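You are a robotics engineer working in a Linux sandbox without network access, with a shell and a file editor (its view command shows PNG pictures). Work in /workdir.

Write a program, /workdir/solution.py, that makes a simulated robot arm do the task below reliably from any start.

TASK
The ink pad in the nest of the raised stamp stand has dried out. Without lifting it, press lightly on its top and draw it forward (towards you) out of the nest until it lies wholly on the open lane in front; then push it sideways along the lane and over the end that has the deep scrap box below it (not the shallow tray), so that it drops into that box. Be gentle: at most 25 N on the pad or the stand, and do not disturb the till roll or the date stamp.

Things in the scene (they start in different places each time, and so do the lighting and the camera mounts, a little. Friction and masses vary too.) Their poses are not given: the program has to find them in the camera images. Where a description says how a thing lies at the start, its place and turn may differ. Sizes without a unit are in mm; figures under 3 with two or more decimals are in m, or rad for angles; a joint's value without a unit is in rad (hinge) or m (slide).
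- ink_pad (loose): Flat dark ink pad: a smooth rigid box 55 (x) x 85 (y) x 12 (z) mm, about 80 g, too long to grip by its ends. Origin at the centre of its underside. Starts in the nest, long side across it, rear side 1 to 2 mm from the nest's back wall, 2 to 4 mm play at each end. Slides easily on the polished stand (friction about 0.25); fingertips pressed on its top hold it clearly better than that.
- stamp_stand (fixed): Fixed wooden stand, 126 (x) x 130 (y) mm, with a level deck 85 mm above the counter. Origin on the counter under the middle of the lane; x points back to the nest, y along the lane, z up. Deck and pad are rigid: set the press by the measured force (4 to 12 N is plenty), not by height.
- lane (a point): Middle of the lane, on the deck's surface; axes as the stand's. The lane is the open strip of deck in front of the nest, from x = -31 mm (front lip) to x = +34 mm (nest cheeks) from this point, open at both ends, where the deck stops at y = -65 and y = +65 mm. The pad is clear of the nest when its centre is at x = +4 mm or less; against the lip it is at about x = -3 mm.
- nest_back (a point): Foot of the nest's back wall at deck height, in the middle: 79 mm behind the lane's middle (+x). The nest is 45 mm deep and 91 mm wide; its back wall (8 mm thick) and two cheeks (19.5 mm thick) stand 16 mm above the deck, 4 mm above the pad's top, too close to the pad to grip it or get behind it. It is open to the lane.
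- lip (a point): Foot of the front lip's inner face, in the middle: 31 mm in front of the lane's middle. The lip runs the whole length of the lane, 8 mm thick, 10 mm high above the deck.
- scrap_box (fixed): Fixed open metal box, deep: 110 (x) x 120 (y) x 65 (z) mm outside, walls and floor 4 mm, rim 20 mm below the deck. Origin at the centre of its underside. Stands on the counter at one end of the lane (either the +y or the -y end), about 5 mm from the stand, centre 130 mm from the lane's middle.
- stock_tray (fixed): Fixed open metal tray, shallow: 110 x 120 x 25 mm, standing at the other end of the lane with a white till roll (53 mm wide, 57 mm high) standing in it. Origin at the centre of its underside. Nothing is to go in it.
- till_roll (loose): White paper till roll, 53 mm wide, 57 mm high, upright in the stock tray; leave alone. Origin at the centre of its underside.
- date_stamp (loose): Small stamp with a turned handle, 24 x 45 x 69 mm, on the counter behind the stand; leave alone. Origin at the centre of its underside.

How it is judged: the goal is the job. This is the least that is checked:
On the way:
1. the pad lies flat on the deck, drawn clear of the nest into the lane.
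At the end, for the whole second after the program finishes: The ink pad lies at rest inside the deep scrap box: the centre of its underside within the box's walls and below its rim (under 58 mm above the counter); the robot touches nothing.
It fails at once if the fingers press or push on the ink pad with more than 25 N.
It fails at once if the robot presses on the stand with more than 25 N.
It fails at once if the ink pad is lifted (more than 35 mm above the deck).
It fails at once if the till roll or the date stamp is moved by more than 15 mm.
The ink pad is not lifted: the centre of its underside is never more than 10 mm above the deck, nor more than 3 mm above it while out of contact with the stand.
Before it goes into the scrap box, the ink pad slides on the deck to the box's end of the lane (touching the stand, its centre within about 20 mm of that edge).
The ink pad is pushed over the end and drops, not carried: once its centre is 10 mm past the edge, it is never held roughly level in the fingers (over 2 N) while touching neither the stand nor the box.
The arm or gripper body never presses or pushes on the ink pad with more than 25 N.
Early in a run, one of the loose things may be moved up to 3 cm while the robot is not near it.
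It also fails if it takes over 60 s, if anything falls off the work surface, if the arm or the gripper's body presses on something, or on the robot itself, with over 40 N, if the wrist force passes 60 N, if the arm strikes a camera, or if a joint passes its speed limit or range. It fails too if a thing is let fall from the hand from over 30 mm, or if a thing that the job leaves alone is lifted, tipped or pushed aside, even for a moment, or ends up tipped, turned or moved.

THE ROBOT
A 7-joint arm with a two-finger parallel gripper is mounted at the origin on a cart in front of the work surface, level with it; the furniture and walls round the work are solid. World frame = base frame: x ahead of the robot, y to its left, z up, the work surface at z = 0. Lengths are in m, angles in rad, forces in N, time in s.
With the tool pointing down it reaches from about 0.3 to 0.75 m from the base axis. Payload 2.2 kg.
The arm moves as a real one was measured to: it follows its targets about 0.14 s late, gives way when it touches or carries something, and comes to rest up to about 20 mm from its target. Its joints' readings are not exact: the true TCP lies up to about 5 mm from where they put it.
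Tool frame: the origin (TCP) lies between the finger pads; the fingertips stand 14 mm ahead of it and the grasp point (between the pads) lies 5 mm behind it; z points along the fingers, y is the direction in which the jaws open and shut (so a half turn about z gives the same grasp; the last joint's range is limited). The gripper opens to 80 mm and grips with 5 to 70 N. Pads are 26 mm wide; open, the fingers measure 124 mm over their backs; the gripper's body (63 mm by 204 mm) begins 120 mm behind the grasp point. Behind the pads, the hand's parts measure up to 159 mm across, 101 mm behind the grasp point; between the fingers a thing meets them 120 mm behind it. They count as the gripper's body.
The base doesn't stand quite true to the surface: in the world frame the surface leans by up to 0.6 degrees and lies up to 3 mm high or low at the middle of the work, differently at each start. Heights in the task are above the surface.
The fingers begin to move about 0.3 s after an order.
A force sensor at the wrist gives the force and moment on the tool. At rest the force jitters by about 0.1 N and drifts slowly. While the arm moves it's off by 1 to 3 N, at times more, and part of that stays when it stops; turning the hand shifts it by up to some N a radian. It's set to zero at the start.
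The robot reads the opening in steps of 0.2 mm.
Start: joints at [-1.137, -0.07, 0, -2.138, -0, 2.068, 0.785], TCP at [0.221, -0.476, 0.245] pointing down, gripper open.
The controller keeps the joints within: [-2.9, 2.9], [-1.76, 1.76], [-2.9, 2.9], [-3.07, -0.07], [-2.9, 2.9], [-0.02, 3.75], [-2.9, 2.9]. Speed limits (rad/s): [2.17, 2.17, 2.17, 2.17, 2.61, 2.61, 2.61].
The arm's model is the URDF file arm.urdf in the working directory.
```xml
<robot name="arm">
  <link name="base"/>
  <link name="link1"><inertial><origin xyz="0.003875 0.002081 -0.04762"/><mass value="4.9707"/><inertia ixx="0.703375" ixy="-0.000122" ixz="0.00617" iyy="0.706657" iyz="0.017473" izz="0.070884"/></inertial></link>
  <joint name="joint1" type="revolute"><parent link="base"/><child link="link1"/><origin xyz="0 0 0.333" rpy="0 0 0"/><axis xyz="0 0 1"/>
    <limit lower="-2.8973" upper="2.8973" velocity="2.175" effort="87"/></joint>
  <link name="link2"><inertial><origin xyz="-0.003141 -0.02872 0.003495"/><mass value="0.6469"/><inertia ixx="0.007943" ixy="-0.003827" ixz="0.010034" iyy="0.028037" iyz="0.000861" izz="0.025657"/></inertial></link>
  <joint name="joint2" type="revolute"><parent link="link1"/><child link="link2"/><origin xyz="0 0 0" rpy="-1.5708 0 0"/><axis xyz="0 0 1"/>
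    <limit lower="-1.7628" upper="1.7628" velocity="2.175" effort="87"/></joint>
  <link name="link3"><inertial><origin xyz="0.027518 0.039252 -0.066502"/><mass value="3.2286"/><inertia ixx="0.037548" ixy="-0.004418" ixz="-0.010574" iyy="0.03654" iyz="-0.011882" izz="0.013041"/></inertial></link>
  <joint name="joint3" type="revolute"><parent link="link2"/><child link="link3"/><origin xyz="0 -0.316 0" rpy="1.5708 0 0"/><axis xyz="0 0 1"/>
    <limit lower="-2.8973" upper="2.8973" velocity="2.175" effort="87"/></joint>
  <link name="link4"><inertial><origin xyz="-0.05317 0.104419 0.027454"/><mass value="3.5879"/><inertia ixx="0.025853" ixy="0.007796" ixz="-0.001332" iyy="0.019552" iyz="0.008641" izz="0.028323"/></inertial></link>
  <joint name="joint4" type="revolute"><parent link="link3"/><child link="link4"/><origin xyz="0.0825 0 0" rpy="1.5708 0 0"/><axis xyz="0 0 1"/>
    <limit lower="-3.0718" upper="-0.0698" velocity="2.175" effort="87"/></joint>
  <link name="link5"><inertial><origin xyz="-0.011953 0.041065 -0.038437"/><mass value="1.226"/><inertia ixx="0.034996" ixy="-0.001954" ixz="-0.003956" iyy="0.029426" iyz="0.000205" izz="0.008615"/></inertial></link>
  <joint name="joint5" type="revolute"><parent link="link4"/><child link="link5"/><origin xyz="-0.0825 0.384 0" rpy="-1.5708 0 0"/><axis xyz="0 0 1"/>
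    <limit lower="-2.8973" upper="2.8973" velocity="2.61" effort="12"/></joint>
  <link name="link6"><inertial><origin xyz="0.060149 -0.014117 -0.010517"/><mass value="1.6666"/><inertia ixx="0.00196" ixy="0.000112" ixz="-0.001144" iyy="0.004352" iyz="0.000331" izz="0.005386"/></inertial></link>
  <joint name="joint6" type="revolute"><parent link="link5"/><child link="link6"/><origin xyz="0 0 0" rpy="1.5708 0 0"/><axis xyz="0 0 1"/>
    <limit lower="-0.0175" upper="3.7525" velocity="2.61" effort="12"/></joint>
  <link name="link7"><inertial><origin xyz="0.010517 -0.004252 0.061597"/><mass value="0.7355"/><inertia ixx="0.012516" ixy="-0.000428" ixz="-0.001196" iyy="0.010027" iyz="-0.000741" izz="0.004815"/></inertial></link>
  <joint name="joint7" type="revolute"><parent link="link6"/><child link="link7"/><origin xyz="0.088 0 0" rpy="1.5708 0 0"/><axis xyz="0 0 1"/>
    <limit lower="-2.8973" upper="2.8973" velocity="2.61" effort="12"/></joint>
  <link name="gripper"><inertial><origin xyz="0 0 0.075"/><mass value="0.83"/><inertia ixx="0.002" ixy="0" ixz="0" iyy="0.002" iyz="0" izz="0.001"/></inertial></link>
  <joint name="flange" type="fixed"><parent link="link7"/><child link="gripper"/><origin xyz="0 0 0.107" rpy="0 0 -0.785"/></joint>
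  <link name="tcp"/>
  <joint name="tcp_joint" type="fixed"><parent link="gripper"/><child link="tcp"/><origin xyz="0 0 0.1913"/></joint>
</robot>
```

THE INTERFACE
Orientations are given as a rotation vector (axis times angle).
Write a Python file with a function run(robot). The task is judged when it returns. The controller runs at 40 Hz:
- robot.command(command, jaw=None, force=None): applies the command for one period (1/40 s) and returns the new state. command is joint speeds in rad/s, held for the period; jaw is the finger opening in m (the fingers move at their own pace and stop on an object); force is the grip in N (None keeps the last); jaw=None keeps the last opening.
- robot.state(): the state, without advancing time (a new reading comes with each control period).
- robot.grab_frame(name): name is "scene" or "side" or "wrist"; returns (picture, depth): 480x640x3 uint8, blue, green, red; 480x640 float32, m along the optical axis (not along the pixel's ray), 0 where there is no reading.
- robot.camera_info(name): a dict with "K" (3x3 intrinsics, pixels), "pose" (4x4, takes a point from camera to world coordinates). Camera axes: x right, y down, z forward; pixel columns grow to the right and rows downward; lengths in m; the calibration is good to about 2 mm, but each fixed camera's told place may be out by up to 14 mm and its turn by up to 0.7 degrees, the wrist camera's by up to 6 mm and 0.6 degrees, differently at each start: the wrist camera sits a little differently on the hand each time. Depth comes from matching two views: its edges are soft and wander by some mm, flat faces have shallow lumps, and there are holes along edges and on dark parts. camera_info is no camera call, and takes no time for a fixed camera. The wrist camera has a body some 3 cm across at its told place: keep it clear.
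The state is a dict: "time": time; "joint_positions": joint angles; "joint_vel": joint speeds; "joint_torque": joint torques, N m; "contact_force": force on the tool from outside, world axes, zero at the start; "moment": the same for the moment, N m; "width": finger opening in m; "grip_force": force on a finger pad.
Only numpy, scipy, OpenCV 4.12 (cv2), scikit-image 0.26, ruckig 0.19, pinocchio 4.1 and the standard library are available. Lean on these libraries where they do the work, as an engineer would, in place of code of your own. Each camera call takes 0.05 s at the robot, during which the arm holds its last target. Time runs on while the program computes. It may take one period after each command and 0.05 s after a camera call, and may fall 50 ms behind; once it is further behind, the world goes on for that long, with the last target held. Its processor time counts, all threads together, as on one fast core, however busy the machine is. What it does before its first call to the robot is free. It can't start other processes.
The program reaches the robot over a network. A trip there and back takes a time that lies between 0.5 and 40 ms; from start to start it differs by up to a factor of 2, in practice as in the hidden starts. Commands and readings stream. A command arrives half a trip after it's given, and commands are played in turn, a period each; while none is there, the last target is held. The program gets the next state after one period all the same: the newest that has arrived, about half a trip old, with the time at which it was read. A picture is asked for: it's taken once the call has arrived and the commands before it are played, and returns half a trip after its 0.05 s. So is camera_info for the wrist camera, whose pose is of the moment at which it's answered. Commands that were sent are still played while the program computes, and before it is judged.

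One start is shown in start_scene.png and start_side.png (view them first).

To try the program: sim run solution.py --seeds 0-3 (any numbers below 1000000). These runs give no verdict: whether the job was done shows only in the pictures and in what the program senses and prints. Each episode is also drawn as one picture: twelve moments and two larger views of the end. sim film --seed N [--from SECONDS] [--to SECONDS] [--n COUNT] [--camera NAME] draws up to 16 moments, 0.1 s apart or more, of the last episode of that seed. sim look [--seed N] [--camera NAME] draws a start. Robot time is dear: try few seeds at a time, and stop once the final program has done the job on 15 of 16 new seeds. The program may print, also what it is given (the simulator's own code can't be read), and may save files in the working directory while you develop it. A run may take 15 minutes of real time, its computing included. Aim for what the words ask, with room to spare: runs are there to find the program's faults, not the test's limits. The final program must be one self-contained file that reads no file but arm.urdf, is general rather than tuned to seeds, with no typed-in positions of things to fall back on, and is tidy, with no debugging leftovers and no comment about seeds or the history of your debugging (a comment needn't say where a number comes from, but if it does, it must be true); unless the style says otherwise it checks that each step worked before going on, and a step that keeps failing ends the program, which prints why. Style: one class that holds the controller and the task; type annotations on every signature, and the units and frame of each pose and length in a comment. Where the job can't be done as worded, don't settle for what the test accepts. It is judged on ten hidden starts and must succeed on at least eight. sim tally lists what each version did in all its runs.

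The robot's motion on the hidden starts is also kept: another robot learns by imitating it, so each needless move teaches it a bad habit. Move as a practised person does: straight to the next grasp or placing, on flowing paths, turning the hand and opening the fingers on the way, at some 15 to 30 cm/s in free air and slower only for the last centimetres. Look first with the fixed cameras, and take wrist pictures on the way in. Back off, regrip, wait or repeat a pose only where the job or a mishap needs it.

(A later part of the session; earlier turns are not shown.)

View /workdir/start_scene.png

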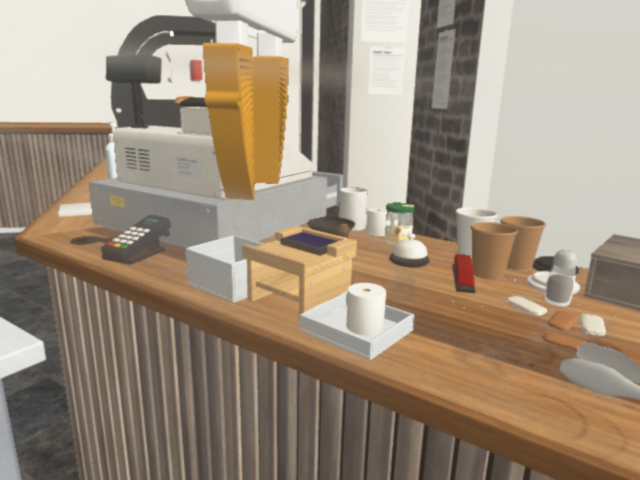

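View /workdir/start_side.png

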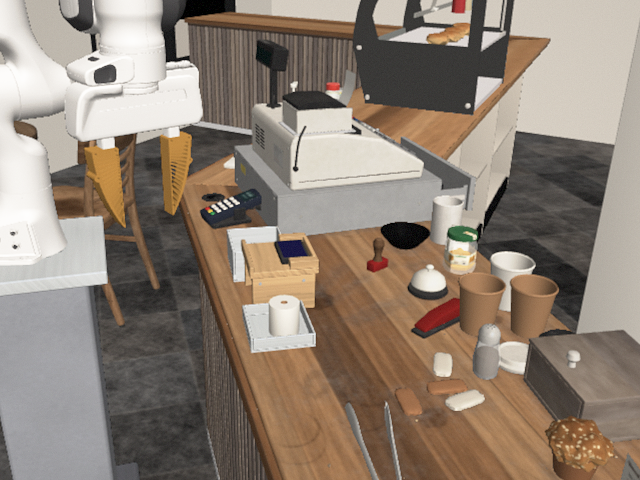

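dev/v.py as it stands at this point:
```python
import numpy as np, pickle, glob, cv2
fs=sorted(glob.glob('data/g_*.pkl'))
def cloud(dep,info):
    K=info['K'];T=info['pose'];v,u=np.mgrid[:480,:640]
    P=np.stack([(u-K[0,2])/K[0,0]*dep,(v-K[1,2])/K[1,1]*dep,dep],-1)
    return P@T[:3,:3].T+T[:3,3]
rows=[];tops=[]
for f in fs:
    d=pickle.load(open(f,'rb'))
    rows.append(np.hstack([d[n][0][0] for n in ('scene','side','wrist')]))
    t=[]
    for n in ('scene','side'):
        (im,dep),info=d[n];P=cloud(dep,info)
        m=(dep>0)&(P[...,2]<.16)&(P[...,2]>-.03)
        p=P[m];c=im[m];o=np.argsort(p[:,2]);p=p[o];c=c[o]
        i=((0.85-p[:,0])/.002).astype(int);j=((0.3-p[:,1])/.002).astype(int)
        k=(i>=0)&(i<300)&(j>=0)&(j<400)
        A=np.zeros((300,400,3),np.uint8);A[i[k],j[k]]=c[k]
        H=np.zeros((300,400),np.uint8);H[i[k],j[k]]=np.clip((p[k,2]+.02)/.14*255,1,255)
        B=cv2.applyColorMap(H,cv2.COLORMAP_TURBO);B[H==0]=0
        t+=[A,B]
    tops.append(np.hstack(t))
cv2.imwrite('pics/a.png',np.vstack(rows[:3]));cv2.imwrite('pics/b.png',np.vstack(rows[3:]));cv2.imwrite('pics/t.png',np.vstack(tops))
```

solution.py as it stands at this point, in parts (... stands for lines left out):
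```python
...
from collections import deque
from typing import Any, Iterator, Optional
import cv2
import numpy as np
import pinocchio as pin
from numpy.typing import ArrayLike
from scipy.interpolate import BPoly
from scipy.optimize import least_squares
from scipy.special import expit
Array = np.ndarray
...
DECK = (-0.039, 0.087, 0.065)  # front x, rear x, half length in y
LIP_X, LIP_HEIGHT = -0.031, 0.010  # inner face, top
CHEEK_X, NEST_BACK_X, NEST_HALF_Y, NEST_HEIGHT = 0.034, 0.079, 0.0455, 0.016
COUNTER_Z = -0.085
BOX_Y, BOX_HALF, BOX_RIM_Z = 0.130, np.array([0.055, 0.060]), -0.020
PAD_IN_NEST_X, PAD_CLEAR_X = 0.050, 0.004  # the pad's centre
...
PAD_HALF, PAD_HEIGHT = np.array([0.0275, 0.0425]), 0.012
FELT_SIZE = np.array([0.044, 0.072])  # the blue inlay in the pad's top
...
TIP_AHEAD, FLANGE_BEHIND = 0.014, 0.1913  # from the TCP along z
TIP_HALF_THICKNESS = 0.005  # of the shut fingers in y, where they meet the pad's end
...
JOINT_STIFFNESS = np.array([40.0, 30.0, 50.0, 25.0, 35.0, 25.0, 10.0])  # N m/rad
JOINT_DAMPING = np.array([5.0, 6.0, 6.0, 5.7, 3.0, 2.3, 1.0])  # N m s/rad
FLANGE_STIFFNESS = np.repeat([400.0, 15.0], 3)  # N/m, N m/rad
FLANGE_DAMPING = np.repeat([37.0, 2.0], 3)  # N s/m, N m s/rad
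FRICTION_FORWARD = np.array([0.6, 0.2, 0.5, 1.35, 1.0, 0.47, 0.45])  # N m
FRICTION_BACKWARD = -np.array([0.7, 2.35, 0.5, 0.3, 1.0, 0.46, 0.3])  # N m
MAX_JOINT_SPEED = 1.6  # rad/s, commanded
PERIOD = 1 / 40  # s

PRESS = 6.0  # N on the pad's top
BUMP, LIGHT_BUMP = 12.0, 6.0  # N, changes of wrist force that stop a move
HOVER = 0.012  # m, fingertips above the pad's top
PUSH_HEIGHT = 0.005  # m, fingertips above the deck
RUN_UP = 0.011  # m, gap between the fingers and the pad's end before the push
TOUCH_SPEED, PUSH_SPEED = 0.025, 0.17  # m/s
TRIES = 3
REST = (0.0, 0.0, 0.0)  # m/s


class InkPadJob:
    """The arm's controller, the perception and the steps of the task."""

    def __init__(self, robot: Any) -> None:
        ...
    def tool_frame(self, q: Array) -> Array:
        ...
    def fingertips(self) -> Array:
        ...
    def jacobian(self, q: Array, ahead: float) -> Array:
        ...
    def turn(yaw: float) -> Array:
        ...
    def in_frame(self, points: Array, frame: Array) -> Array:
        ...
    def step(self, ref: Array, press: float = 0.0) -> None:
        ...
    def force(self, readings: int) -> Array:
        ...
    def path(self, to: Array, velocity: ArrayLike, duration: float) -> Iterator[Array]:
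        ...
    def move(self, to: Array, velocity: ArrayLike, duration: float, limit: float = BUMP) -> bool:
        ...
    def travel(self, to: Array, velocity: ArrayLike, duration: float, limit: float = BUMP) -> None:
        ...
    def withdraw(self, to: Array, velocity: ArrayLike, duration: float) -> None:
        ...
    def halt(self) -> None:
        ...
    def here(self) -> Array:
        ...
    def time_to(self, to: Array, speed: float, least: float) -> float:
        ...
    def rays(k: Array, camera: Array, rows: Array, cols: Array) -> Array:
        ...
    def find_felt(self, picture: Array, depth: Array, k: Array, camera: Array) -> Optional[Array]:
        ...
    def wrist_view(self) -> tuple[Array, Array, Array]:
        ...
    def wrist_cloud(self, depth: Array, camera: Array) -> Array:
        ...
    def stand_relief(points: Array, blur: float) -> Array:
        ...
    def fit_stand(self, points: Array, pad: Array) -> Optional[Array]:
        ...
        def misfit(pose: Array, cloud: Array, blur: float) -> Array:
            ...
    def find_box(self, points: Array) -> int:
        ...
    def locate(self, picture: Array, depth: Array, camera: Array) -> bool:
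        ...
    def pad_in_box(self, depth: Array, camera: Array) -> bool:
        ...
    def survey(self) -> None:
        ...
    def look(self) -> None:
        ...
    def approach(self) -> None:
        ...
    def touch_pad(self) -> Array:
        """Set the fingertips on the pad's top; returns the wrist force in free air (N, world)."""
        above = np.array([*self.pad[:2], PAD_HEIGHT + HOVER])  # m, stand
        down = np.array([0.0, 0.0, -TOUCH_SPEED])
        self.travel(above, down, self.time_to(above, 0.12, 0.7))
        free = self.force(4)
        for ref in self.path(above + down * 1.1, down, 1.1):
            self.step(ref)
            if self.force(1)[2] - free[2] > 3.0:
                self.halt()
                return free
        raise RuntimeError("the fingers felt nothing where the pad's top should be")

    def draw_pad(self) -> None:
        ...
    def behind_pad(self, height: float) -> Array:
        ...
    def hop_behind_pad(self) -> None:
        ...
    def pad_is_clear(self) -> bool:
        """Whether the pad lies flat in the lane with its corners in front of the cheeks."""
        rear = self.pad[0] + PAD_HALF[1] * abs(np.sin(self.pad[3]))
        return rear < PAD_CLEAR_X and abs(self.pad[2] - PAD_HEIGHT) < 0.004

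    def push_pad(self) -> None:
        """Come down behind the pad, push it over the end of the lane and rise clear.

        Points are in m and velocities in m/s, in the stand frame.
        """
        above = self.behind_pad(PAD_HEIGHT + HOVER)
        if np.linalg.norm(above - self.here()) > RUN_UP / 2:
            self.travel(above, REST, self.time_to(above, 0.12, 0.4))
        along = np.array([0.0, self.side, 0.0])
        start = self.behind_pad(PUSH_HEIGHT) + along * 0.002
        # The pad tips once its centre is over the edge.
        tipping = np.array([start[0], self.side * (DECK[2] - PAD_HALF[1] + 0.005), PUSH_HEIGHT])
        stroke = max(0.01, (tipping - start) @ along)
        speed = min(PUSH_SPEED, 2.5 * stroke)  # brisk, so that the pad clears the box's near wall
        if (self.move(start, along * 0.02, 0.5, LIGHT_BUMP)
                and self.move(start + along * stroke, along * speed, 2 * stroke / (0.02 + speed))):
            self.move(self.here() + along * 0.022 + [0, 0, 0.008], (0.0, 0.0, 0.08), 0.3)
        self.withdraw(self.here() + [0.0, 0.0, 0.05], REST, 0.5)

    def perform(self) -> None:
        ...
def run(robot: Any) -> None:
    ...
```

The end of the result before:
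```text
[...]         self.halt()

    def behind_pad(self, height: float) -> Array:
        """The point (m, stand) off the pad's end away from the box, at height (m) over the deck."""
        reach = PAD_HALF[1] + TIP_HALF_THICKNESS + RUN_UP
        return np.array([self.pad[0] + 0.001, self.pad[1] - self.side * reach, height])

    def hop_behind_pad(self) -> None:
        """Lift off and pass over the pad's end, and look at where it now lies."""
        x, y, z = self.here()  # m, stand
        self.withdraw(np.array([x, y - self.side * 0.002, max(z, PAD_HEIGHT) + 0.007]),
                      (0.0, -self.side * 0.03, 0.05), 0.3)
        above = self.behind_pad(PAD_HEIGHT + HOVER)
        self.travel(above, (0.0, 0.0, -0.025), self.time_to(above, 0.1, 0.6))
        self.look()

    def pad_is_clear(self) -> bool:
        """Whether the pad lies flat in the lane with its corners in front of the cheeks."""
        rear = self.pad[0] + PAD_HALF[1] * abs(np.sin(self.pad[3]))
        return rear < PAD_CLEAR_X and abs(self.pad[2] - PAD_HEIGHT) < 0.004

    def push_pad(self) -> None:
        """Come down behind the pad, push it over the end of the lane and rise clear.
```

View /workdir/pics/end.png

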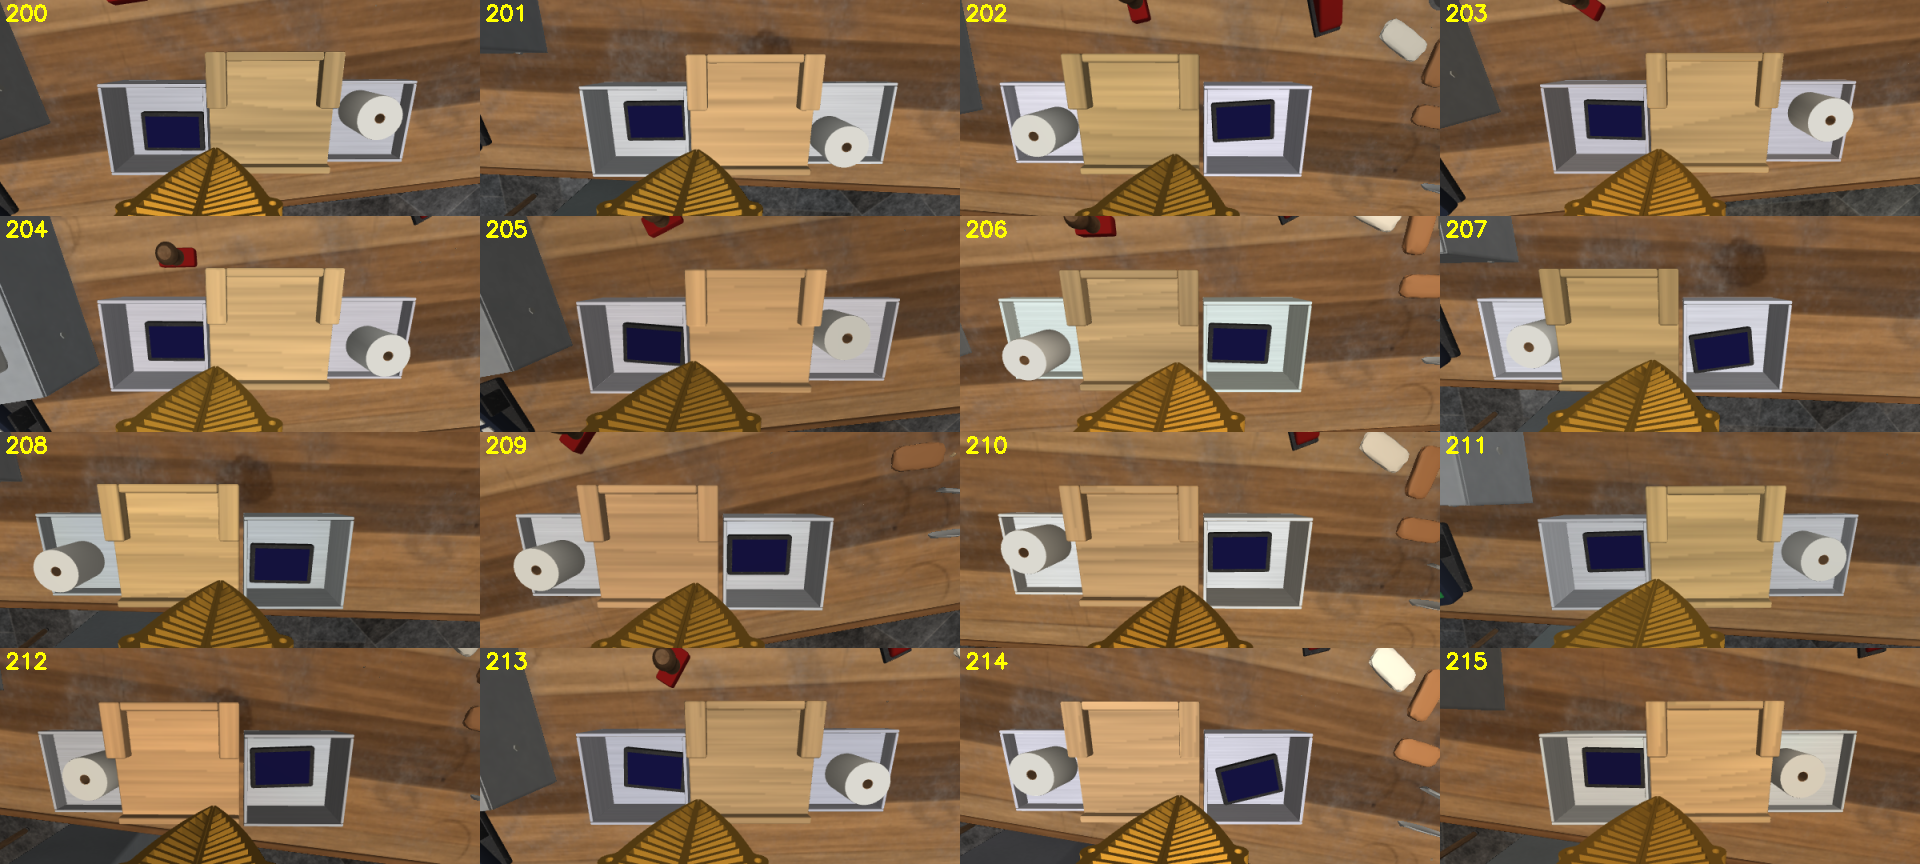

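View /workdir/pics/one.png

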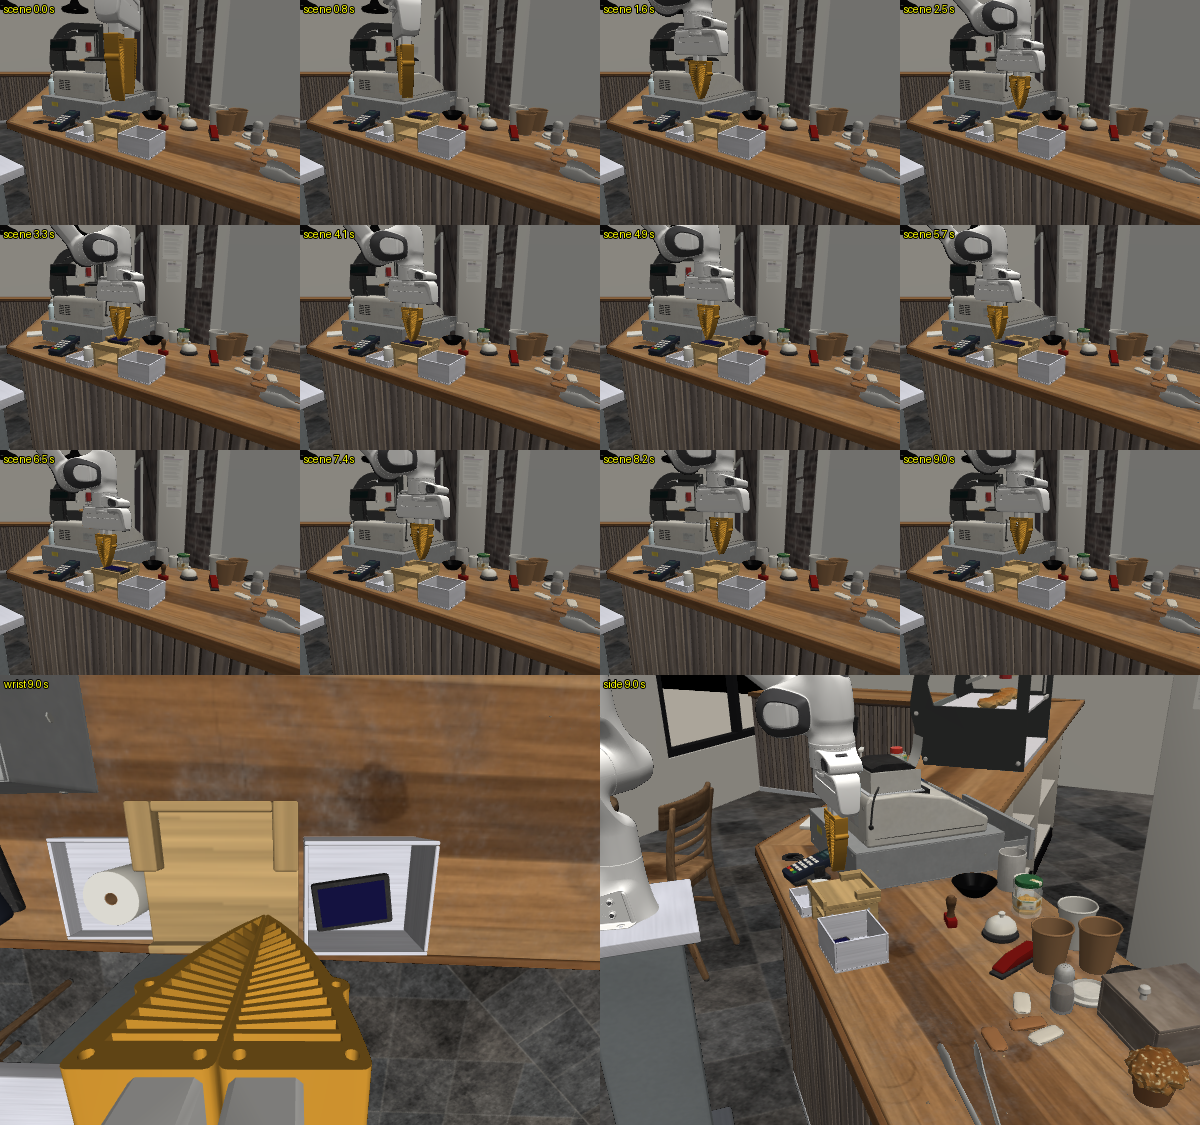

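```bash
cd /workdir; for v in 0.07 0.11; do sed "s/0.025, 0.17/0.025, $v/" solution.py > dev/s$v.py; for s in 200 207 214; do sim run dev/s$v.py --seeds $s | grep -v -e printed -e drawn | sed 's/peaks.*limit)://' | head -3 | xargs -0 echo | paste - - - | head -1; cp $(ls -t pics/film_*_$s.png | head -1) pics/x_${v}_$s.png; sim tally | tail -1; done; done
python3 - <<'E'
import cv2,glob,numpy as np
t=[cv2.imread(f)[675+40:675+340,:600] for f in sorted(glob.glob('pics/x_*'))]
cv2.imwrite('pics/end.png',np.vstack([np.hstack(t[:3]),np.hstack(t[3:])]))
E
```

View /workdir/pics/end.png

```text
seed 200: ran (9.68 s)	   {'wrist_N': 7.25, 'joint_speed': 0.34}	    Done: the ink pad is in the scrap box.
version 8, dev/s0.07.py: 1 runs, on seeds 200; peak wrist force 7 N, highest fall 14 mm, largest shift of a thing to be left alone 0 mm
seed 207: ran (9.96 s)	   {'wrist_N': 7.68, 'joint_speed': 0.35}	    Done: the ink pad is in the scrap box.
version 8, dev/s0.07.py: 2 runs, on seeds 200,207; peak wrist force 8 N, highest fall 17 mm, largest shift of a thing to be left alone 0 mm
seed 214: ran (9.66 s)	   {'wrist_N': 6.99, 'joint_speed': 0.51}	    Done: the ink pad is in the scrap box.
version 8, dev/s0.07.py: 3 runs, on seeds 200,207,214; peak wrist force 8 N, highest fall 18 mm, largest shift of a thing to be left alone 0 mm
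seed 200: ran (9.08 s)	   {'wrist_N': 7.25, 'joint_speed': 0.34}	    Done: the ink pad is in the scrap box.
version 9, dev/s0.11.py: 1 runs, on seeds 200; peak wrist force 7 N, highest fall 19 mm, largest shift of a thing to be left alone 0 mm
seed 207: ran (9.38 s)	   {'wrist_N': 7.68, 'joint_speed': 0.35}	    Done: the ink pad is in the scrap box.
version 9, dev/s0.11.py: 2 runs, on seeds 200,207; peak wrist force 8 N, highest fall 19 mm, largest shift of a thing to be left alone 0 mm
seed 214: ran (9.08 s)	   {'wrist_N': 6.99, 'joint_speed': 0.51}	    Done: the ink pad is in the scrap box.
version 9, dev/s0.11.py: 3 runs, on seeds 200,207,214; peak wrist force 8 N, highest fall 26 mm, largest shift of a thing to be left alone 0 mm
```

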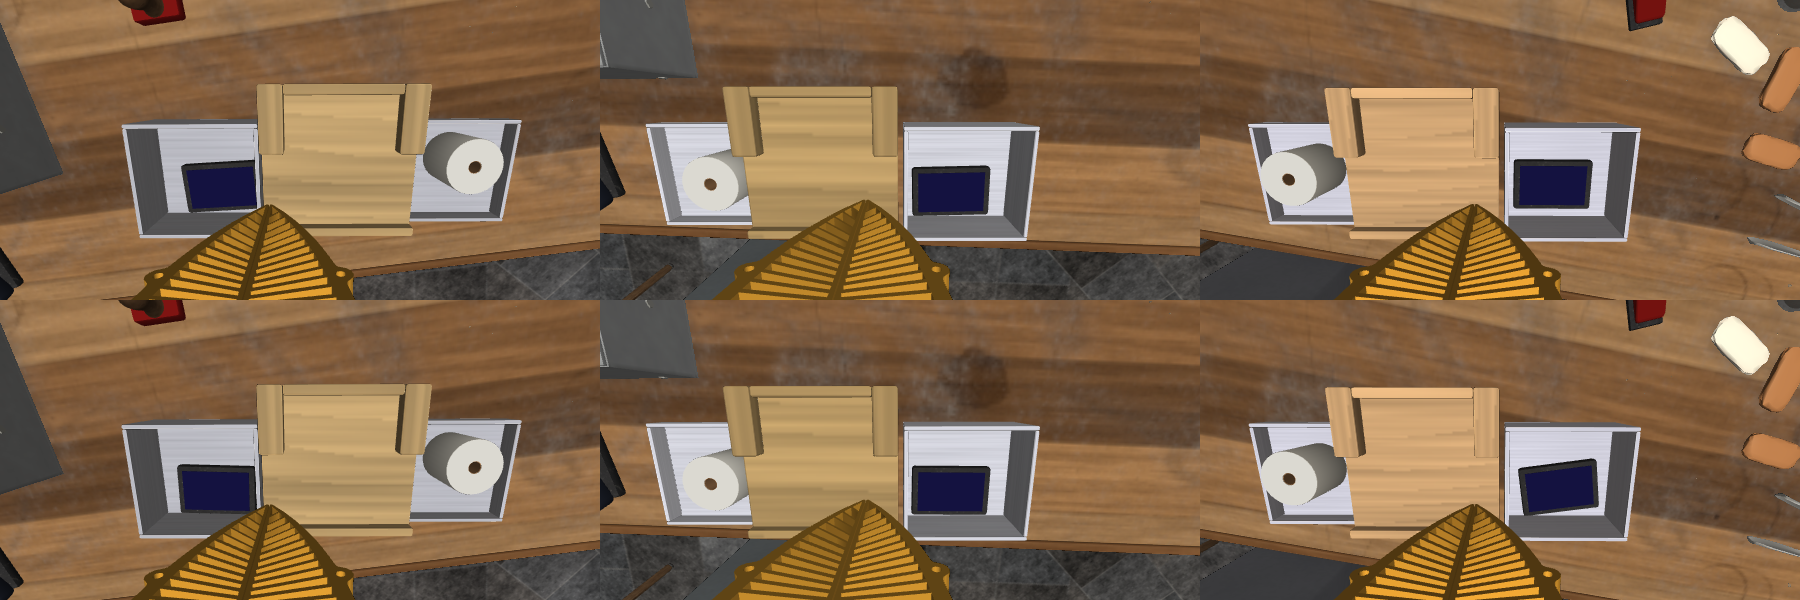

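```bash
cd /workdir; python3 - <<'E'
s=open('solution.py').read()
def rep(a,b):
    global s
    assert s.count(a)==1,a
    s=s.replace(a,b)
rep("TOUCH_SPEED, PUSH_SPEED = 0.025, 0.17  # m/s\n","TOUCH_SPEED, PUSH_SPEED = 0.025, 0.075  # m/s\nEDGE_SPEED = 0.05  # m/s, slow, so that the pad tips and slides down instead of flying off\n")
a=s.index("        stroke = max(0.01");b=s.index("        self.withdraw(self.here() + [0.0, 0.0, 0.05]")
s=s[:a]+"""        stroke = max(0.01, (tipping - start) @ along)
        if (self.move(start, along * 0.02, 0.5, LIGHT_BUMP)
                and self.move(start + along * stroke, along * EDGE_SPEED, 0.15 + stroke / PUSH_SPEED)):
            self.move(self.here() + along * 0.015 + [0, 0, 0.008], (0.0, 0.0, 0.08), 0.4)
"""+s[b:]
rep("self.side * (DECK[2] - PAD_HALF[1] + 0.005)","self.side * (DECK[2] - PAD_HALF[1] + 0.003)")
rep("""        down = np.array([0.0, 0.0, -TOUCH_SPEED])
""","""        down = np.array([0.0, 0.0, -TOUCH_SPEED])  # m/s
""")
rep("abs(np.sin(self.pad[3]))\n","abs(np.sin(self.pad[3]))  # m, stand x\n")
open('solution.py','w').write(s)
E
sed -n '/def push_pad/,$p' solution.py; sim run solution.py --seeds 300-305 | grep -v -e printed -e drawn | sed 's/peaks.*limit)://' | paste - - -; sim tally | tail -1
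```

```text
    def push_pad(self) -> None:
        """Come down behind the pad, push it over the end of the lane and rise clear.

        Points are in m and velocities in m/s, in the stand frame.
        """
        above = self.behind_pad(PAD_HEIGHT + HOVER)
        if np.linalg.norm(above - self.here()) > RUN_UP / 2:
            self.travel(above, REST, self.time_to(above, 0.12, 0.4))
        along = np.array([0.0, self.side, 0.0])
        start = self.behind_pad(PUSH_HEIGHT) + along * 0.002
        # The pad tips once its centre is over the edge.
        tipping = np.array([start[0], self.side * (DECK[2] - PAD_HALF[1] + 0.003), PUSH_HEIGHT])
        stroke = max(0.01, (tipping - start) @ along)
        if (self.move(start, along * 0.02, 0.5, LIGHT_BUMP)
                and self.move(start + along * stroke, along * EDGE_SPEED, 0.15 + stroke / PUSH_SPEED)):
            self.move(self.here() + along * 0.015 + [0, 0, 0.008], (0.0, 0.0, 0.08), 0.4)
        self.withdraw(self.here() + [0.0, 0.0, 0.05], REST, 0.5)

    def perform(self) -> None:
        """The whole task; raises RuntimeError when a step keeps failing."""
        self.survey()
        self.approach()
        for _ in range(TRIES):
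            for _ in range(TRIES):
                if self.touched_deck_z is not None and self.pad_is_clear():
                    break
                self.draw_pad()
                self.hop_behind_pad()
            if not self.pad_is_clear():
                raise RuntimeError("the pad won't come clear of the nest")
            self.push_pad()
            _, depth, camera = self.wrist_view()
            if self.pad_in_box(depth, camera):
                return
            self.look()
        raise RuntimeError("the pad won't go over the end of the lane into the box")


def run(robot: Any) -> None:
    """Do the task and say how it ended."""
    try:
        InkPadJob(robot).perform()
        print("Done: the ink pad is in the scrap box.")
    except RuntimeError as reason:
        print(f"Stopped: {reason}.")
seed 300: ran (9.01 s)	   {'wrist_N': 7.0, 'joint_speed': 0.36}	    Done: the ink pad is in the scrap box.
seed 301: ran (9.21 s)	   {'wrist_N': 7.07, 'joint_speed': 0.47}	    Done: the ink pad is in the scrap box.
seed 302: ran (9.08 s)	   {'wrist_N': 7.16, 'joint_speed': 0.45}	    Done: the ink pad is in the scrap box.
seed 303: ran (9.36 s)	   {'wrist_N': 7.2, 'joint_speed': 0.3}	    Done: the ink pad is in the scrap box.
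seed 304: ran (9.13 s)	   {'wrist_N': 7.06, 'joint_speed': 0.45}	    Done: the ink pad is in the scrap box.
seed 305: ran (9.08 s)	   {'wrist_N': 6.95, 'joint_speed': 0.41}	    Done: the ink pad is in the scrap box.
6 run		
version 10, solution.py as it stands: 6 runs, on seeds 300-305; peak wrist force 7 N, highest fall 22 mm, largest shift of a thing to be left alone 0 mm
```

```bash
cd /workdir; sim run solution.py --seeds 306-315 | grep -v -e printed -e drawn | sed 's/peaks.*limit)://' | paste - - -; sim tally | tail -1
python3 - <<'E'
import cv2,glob,numpy as np
t=[]
for s in range(300,316):
    im=cv2.imread(glob.glob(f'pics/film_*_{s}.png')[0])[675+60:675+330,:600];im=cv2.resize(im,None,fx=.8,fy=.8,interpolation=cv2.INTER_AREA);cv2.putText(im,str(s),(5,20),0,.7,(0,255,255),2);t.append(im)
cv2.imwrite('pics/end.png',np.vstack([np.hstack(t[i:i+4]) for i in range(0,16,4)]))
E
```

View /workdir/pics/end.png

```text
seed 306: ran (9.03 s)	   {'wrist_N': 7.05, 'joint_speed': 0.6}	    Done: the ink pad is in the scrap box.
seed 307: ran (9.11 s)	   {'wrist_N': 7.15, 'joint_speed': 0.57}	    Done: the ink pad is in the scrap box.
seed 308: ran (9.18 s)	   {'wrist_N': 7.24, 'joint_speed': 0.47}	    Done: the ink pad is in the scrap box.
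seed 309: ran (9.28 s)	   {'wrist_N': 7.11, 'joint_speed': 0.36}	    Done: the ink pad is in the scrap box.
seed 310: ran (9.21 s, 0.07 s of it while the program computed)	   {'wrist_N': 7.19, 'joint_speed': 0.53}	    Done: the ink pad is in the scrap box.
seed 311: ran (9.03 s)	   {'wrist_N': 7.02, 'joint_speed': 0.43}	    Done: the ink pad is in the scrap box.
seed 312: ran (9.18 s)	   {'wrist_N': 7.11, 'joint_speed': 0.33}	    Done: the ink pad is in the scrap box.
seed 313: ran (9.18 s)	   {'wrist_N': 7.14, 'joint_speed': 0.45}	    Done: the ink pad is in the scrap box.
seed 314: ran (9.23 s)	   {'wrist_N': 7.04, 'joint_speed': 0.47}	    Done: the ink pad is in the scrap box.
seed 315: ran (9.03 s)	   {'wrist_N': 7.06, 'joint_speed': 0.56}	    Done: the ink pad is in the scrap box.
10 run		
version 10, solution.py as it stands: 16 runs, on seeds 300-315; peak wrist force 7 N, highest fall 22 mm, largest shift of a thing to be left alone 0 mm
```

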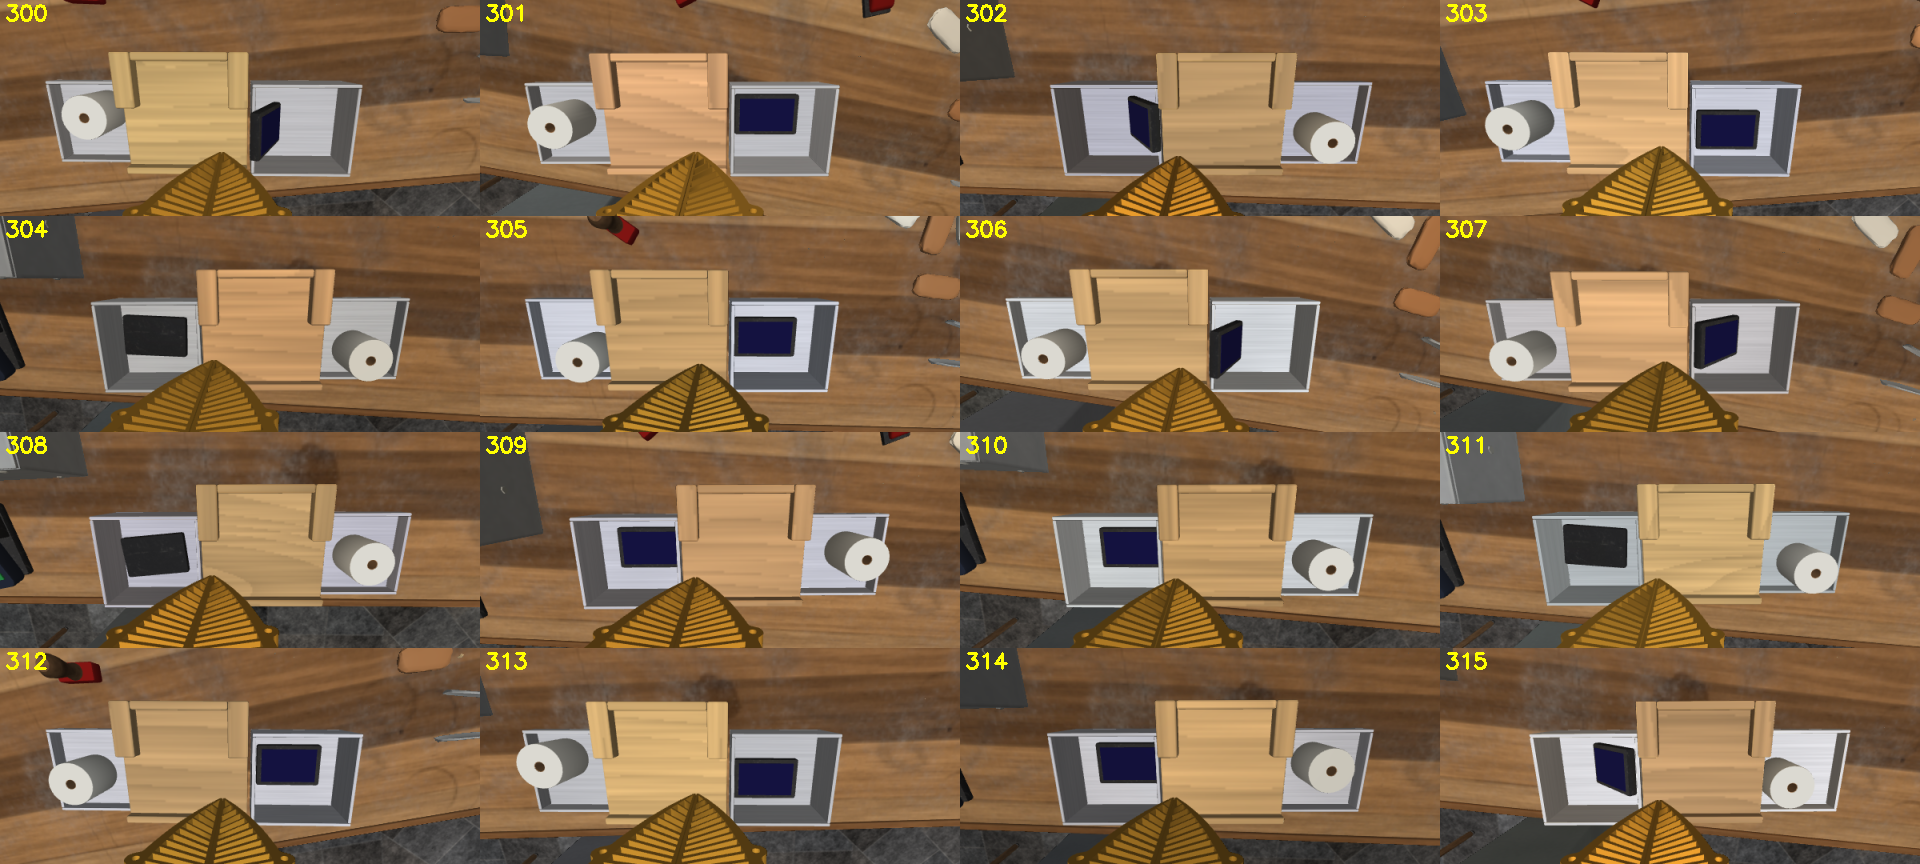

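```bash
cd /workdir; python3 - <<'E'
s=open('solution.py').read()
def rep(a,b):
    global s
    assert s.count(a)==1,a
    s=s.replace(a,b)
rep("TOUCH_SPEED, PUSH_SPEED = 0.025, 0.075  # m/s\nEDGE_SPEED = 0.05  # m/s, slow, so that the pad tips and slides down instead of flying off\n",
"TOUCH_SPEED = 0.025  # m/s\nPUSH_SPEED = 0.085  # m/s; much slower and the pad lands on end, much faster and it flies\n")
rep("along * EDGE_SPEED, 0.15 +","along * PUSH_SPEED, 0.15 +")
rep("along * 0.015 + [0, 0, 0.008], (0.0, 0.0, 0.08), 0.4)","along * 0.022 + [0, 0, 0.008], (0.0, 0.0, 0.08), 0.3)")
rep("PAD_HALF[1] + 0.003)","PAD_HALF[1] + 0.005)")
open('solution.py','w').write(s)
E
cat > dev/end.py <<'E'
import cv2,glob,numpy as np,sys,os
t=[]
for s in sys.argv[1:]:
    im=cv2.imread(max(glob.glob(f'pics/film_*_{s}.png'),key=os.path.getmtime))[675+60:675+330,:600];im=cv2.resize(im,None,fx=.8,fy=.8,interpolation=cv2.INTER_AREA);cv2.putText(im,str(s),(5,20),0,.7,(0,255,255),2);t.append(im)
while len(t)%4:t.append(t[0]*0)
cv2.imwrite('pics/end.png',np.vstack([np.hstack(t[i:i+4]) for i in range(0,len(t),4)]))
E
for s in 300 302 304 306 307 315; do sim run solution.py --seeds $s | grep -e Done -e Stop; sim tally | tail -1; done; python3 dev/end.py 300 302 304 306 307 315
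```

View /workdir/pics/end.png

```text
    Done: the ink pad is in the scrap box.
version 11, solution.py as it stands: 1 runs, on seeds 300; peak wrist force 7 N, highest fall 15 mm, largest shift of a thing to be left alone 0 mm
    Done: the ink pad is in the scrap box.
version 11, solution.py as it stands: 2 runs, on seeds 300,302; peak wrist force 7 N, highest fall 25 mm, largest shift of a thing to be left alone 0 mm
    Done: the ink pad is in the scrap box.
version 11, solution.py as it stands: 3 runs, on seeds 300,302,304; peak wrist force 7 N, highest fall 25 mm, largest shift of a thing to be left alone 0 mm
    Done: the ink pad is in the scrap box.
version 11, solution.py as it stands: 4 runs, on seeds 300,302,304,306; peak wrist force 7 N, highest fall 25 mm, largest shift of a thing to be left alone 0 mm
    Done: the ink pad is in the scrap box.
version 11, solution.py as it stands: 5 runs, on seeds 300,302,304,306-307; peak wrist force 7 N, highest fall 25 mm, largest shift of a thing to be left alone 0 mm
    Done: the ink pad is in the scrap box.
version 11, solution.py as it stands: 6 runs, on seeds 300,302,304,306-307,315; peak wrist force 7 N, highest fall 25 mm, largest shift of a thing to be left alone 0 mm
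```

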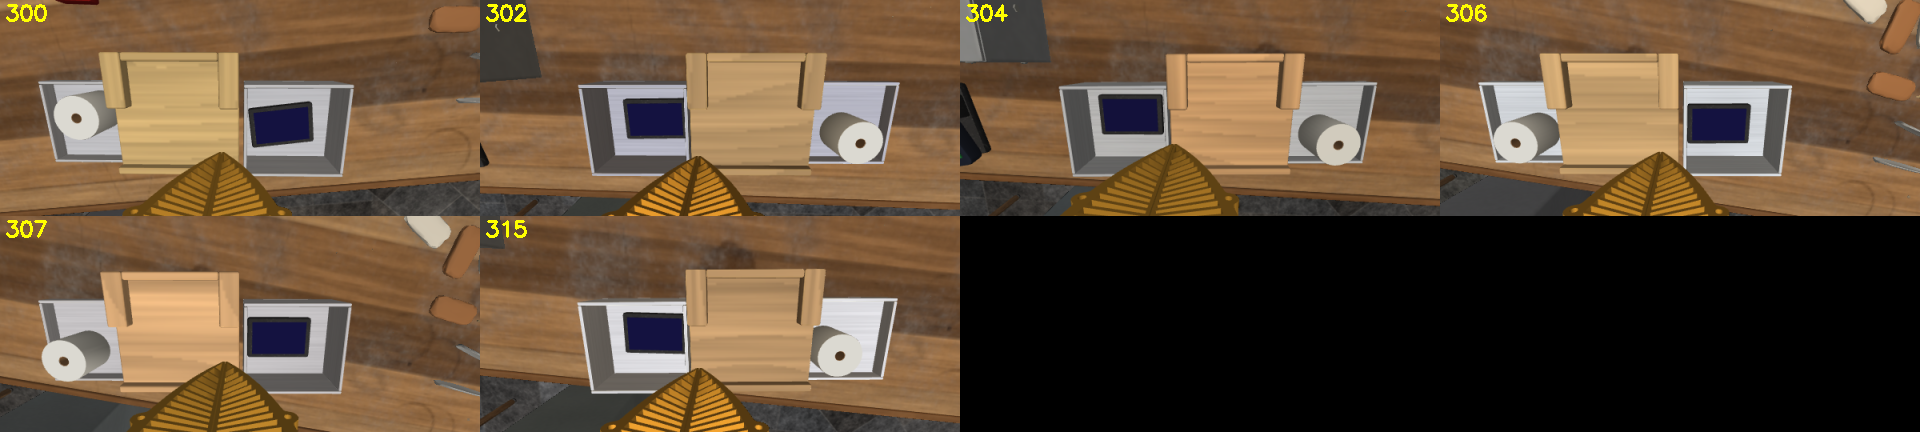

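```bash
cd /workdir; for r in 400-407 408-415; do sim run solution.py --seeds $r | grep -v -e printed -e drawn | sed 's/peaks.*limit)://' | paste - - -; sim tally | tail -1; done; python3 dev/end.py $(seq 400 415); sed -n 1,62p solution.py
```

View /workdir/pics/end.png

```text
seed 400: ran (8.91 s)	   {'wrist_N': 7.34, 'joint_speed': 0.35}	    Done: the ink pad is in the scrap box.
seed 401: ran (9.06 s)	   {'wrist_N': 7.13, 'joint_speed': 0.46}	    Done: the ink pad is in the scrap box.
seed 402: ran (9.13 s)	   {'wrist_N': 6.96, 'joint_speed': 0.26}	    Done: the ink pad is in the scrap box.
seed 403: ran (8.91 s)	   {'wrist_N': 7.15, 'joint_speed': 0.62}	    Done: the ink pad is in the scrap box.
seed 404: ran (9.03 s)	   {'wrist_N': 7.25, 'joint_speed': 0.41}	    Done: the ink pad is in the scrap box.
seed 405: ran (9.28 s)	   {'wrist_N': 7.24, 'joint_speed': 0.39}	    Done: the ink pad is in the scrap box.
seed 406: ran (8.86 s)	   {'wrist_N': 7.23, 'joint_speed': 0.38}	    Done: the ink pad is in the scrap box.
seed 407: ran (9.13 s)	   {'wrist_N': 7.24, 'joint_speed': 0.44}	    Done: the ink pad is in the scrap box.
8 run		
version 11, solution.py as it stands: 14 runs, on seeds 300,302,304,306-307,315,400-407; peak wrist force 7 N, highest fall 25 mm, largest shift of a thing to be left alone 0 mm
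seed 408: ran (9.06 s)	   {'wrist_N': 7.19, 'joint_speed': 0.28}	    Done: the ink pad is in the scrap box.
seed 409: ran (9.13 s)	   {'wrist_N': 7.34, 'joint_speed': 0.38}	    Done: the ink pad is in the scrap box.
seed 410: ran (8.86 s)	   {'wrist_N': 7.03, 'joint_speed': 0.4}	    Done: the ink pad is in the scrap box.
seed 411: ran (9.06 s)	   {'wrist_N': 7.06, 'joint_speed': 0.55}	    Done: the ink pad is in the scrap box.
seed 412: ran (9.16 s)	   {'wrist_N': 7.02, 'joint_speed': 0.32}	    Done: the ink pad is in the scrap box.
seed 413: ran (8.93 s)	   {'wrist_N': 7.22, 'joint_speed': 0.27}	    Done: the ink pad is in the scrap box.
seed 414: ran (8.86 s)	   {'wrist_N': 7.07, 'joint_speed': 0.53}	    Done: the ink pad is in the scrap box.
seed 415: ran (8.81 s)	   {'wrist_N': 7.22, 'joint_speed': 0.48}	    Done: the ink pad is in the scrap box.
8 run		
version 11, solution.py as it stands: 22 runs, on seeds 300,302,304,306-307,315,400-415; peak wrist force 7 N, highest fall 25 mm, largest shift of a thing to be left alone 0 mm
"""Draw the ink pad out of its nest, then push it off the lane into the scrap box.

Units are m, rad, N and s unless a comment says otherwise.
Frames: "world" is the robot's base frame. "stand" has its origin at the middle of
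the lane on the deck's surface, x back to the nest, y along the lane and z up.
A "pose" is [x, y, z, yaw]. The hand always points down, so its pose is that of the
fingertips; at the stand's yaw the jaws lie along the lane and the wrist camera is
on the nest's side.
"""
from collections import deque
from typing import Any, Iterator, Optional

import cv2
import numpy as np
import pinocchio as pin
from numpy.typing import ArrayLike
from scipy.interpolate import BPoly
from scipy.optimize import least_squares
from scipy.special import expit

Array = np.ndarray

# Stand frame, m.
DECK = (-0.039, 0.087, 0.065)  # front x, rear x, half length in y
LIP_X, LIP_HEIGHT = -0.031, 0.010  # inner face, top
CHEEK_X, NEST_BACK_X, NEST_HALF_Y, NEST_HEIGHT = 0.034, 0.079, 0.0455, 0.016
COUNTER_Z = -0.085
BOX_Y, BOX_HALF, BOX_RIM_Z = 0.130, np.array([0.055, 0.060]), -0.020
PAD_IN_NEST_X, PAD_CLEAR_X = 0.050, 0.004  # the pad's centre

# Pad frame, m.
PAD_HALF, PAD_HEIGHT = np.array([0.0275, 0.0425]), 0.012
FELT_SIZE = np.array([0.044, 0.072])  # the blue inlay in the pad's top

# Tool frame, m.
TIP_AHEAD, FLANGE_BEHIND = 0.014, 0.1913  # from the TCP along z
TIP_HALF_THICKNESS = 0.005  # of the shut fingers in y, where they meet the pad's end

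# The arm's servo, as a spring and damper in the joints and another at the flange.
JOINT_STIFFNESS = np.array([40.0, 30.0, 50.0, 25.0, 35.0, 25.0, 10.0])  # N m/rad
JOINT_DAMPING = np.array([5.0, 6.0, 6.0, 5.7, 3.0, 2.3, 1.0])  # N m s/rad
FLANGE_STIFFNESS = np.repeat([400.0, 15.0], 3)  # N/m, N m/rad
FLANGE_DAMPING = np.repeat([37.0, 2.0], 3)  # N s/m, N m s/rad
FRICTION_FORWARD = np.array([0.6, 0.2, 0.5, 1.35, 1.0, 0.47, 0.45])  # N m
FRICTION_BACKWARD = -np.array([0.7, 2.35, 0.5, 0.3, 1.0, 0.46, 0.3])  # N m
MAX_JOINT_SPEED = 1.6  # rad/s, commanded
PERIOD = 1 / 40  # s

PRESS = 6.0  # N on the pad's top
BUMP, LIGHT_BUMP = 12.0, 6.0  # N, changes of wrist force that stop a move
HOVER = 0.012  # m, fingertips above the pad's top
PUSH_HEIGHT = 0.005  # m, fingertips above the deck
RUN_UP = 0.011  # m, gap between the fingers and the pad's end before the push
TOUCH_SPEED = 0.025  # m/s
PUSH_SPEED = 0.085  # m/s; much slower and the pad lands on end, much faster and it flies
TRIES = 3
REST = (0.0, 0.0, 0.0)  # m/s


class InkPadJob:
    """The arm's controller, the perception and the steps of the task."""
```

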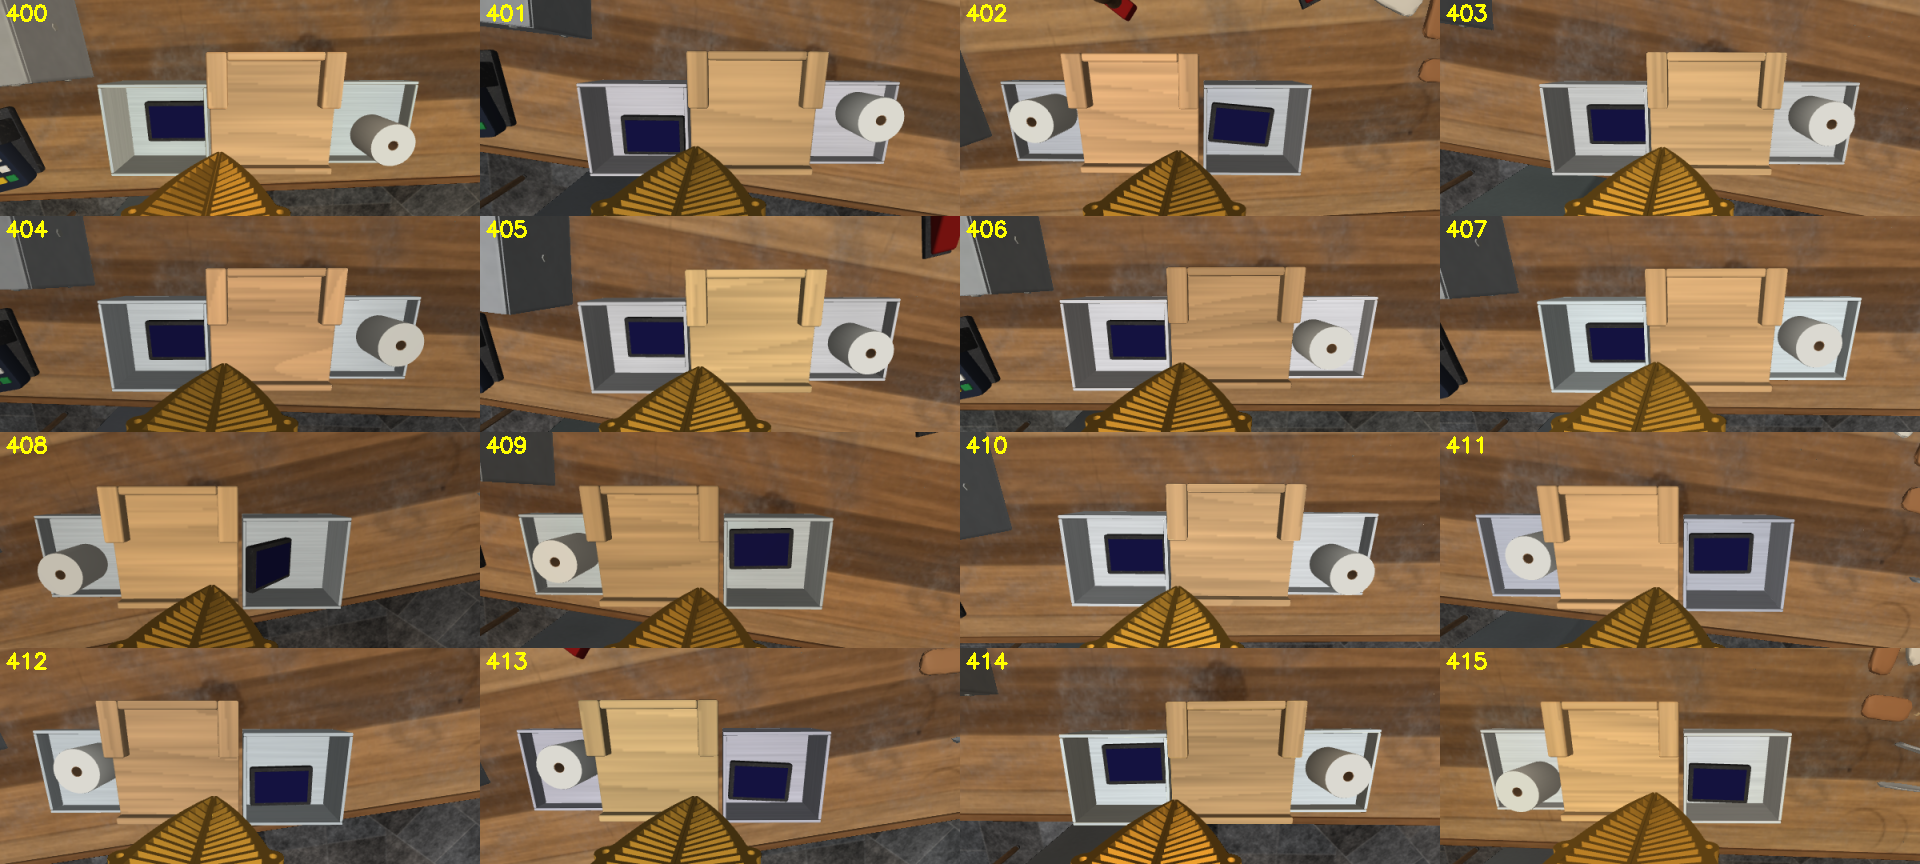

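```bash
cd /workdir; f=$(sim film --seed 408 --from 7.9 --to 9.05 --n 8 --camera wrist | sed 's/.*: //'); cp $f pics/one.png; rm -rf __pycache__
```

View /workdir/pics/one.png

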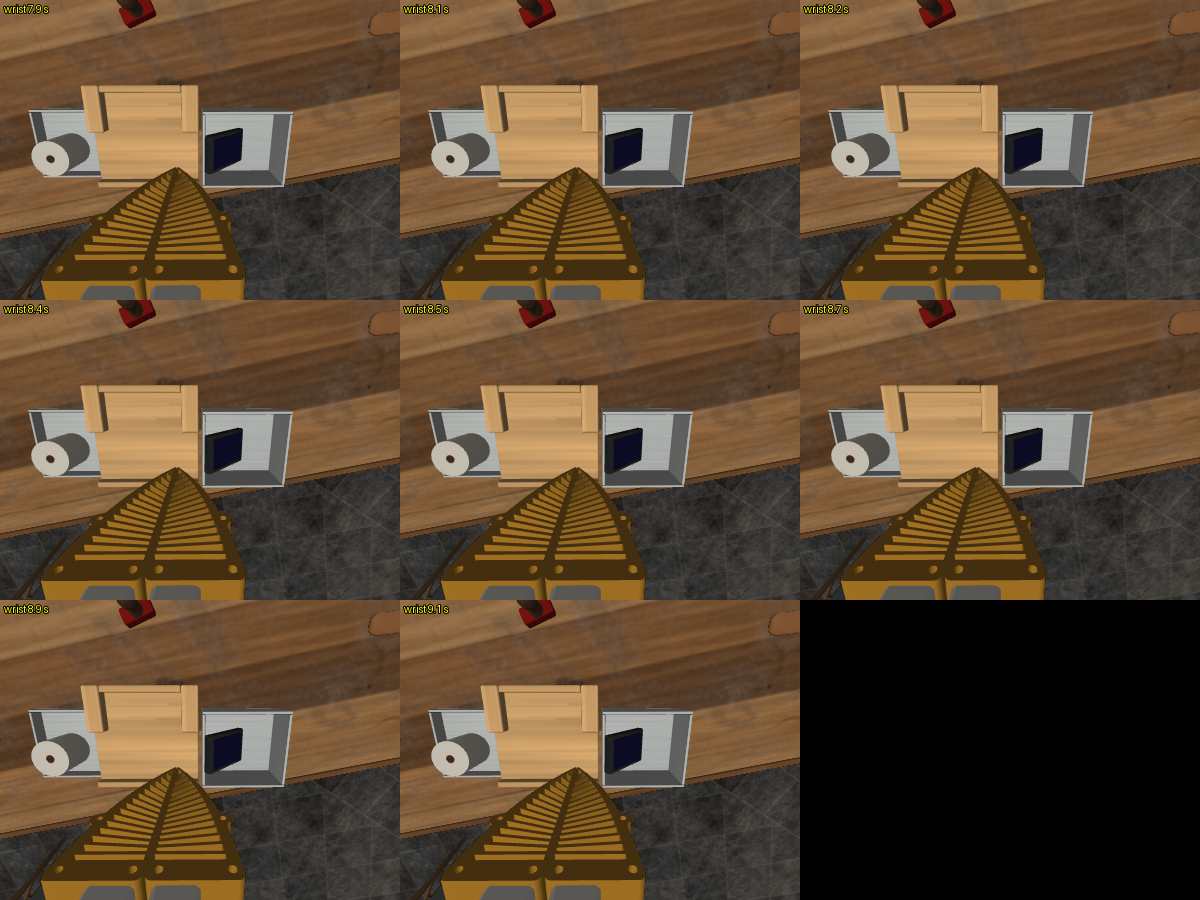

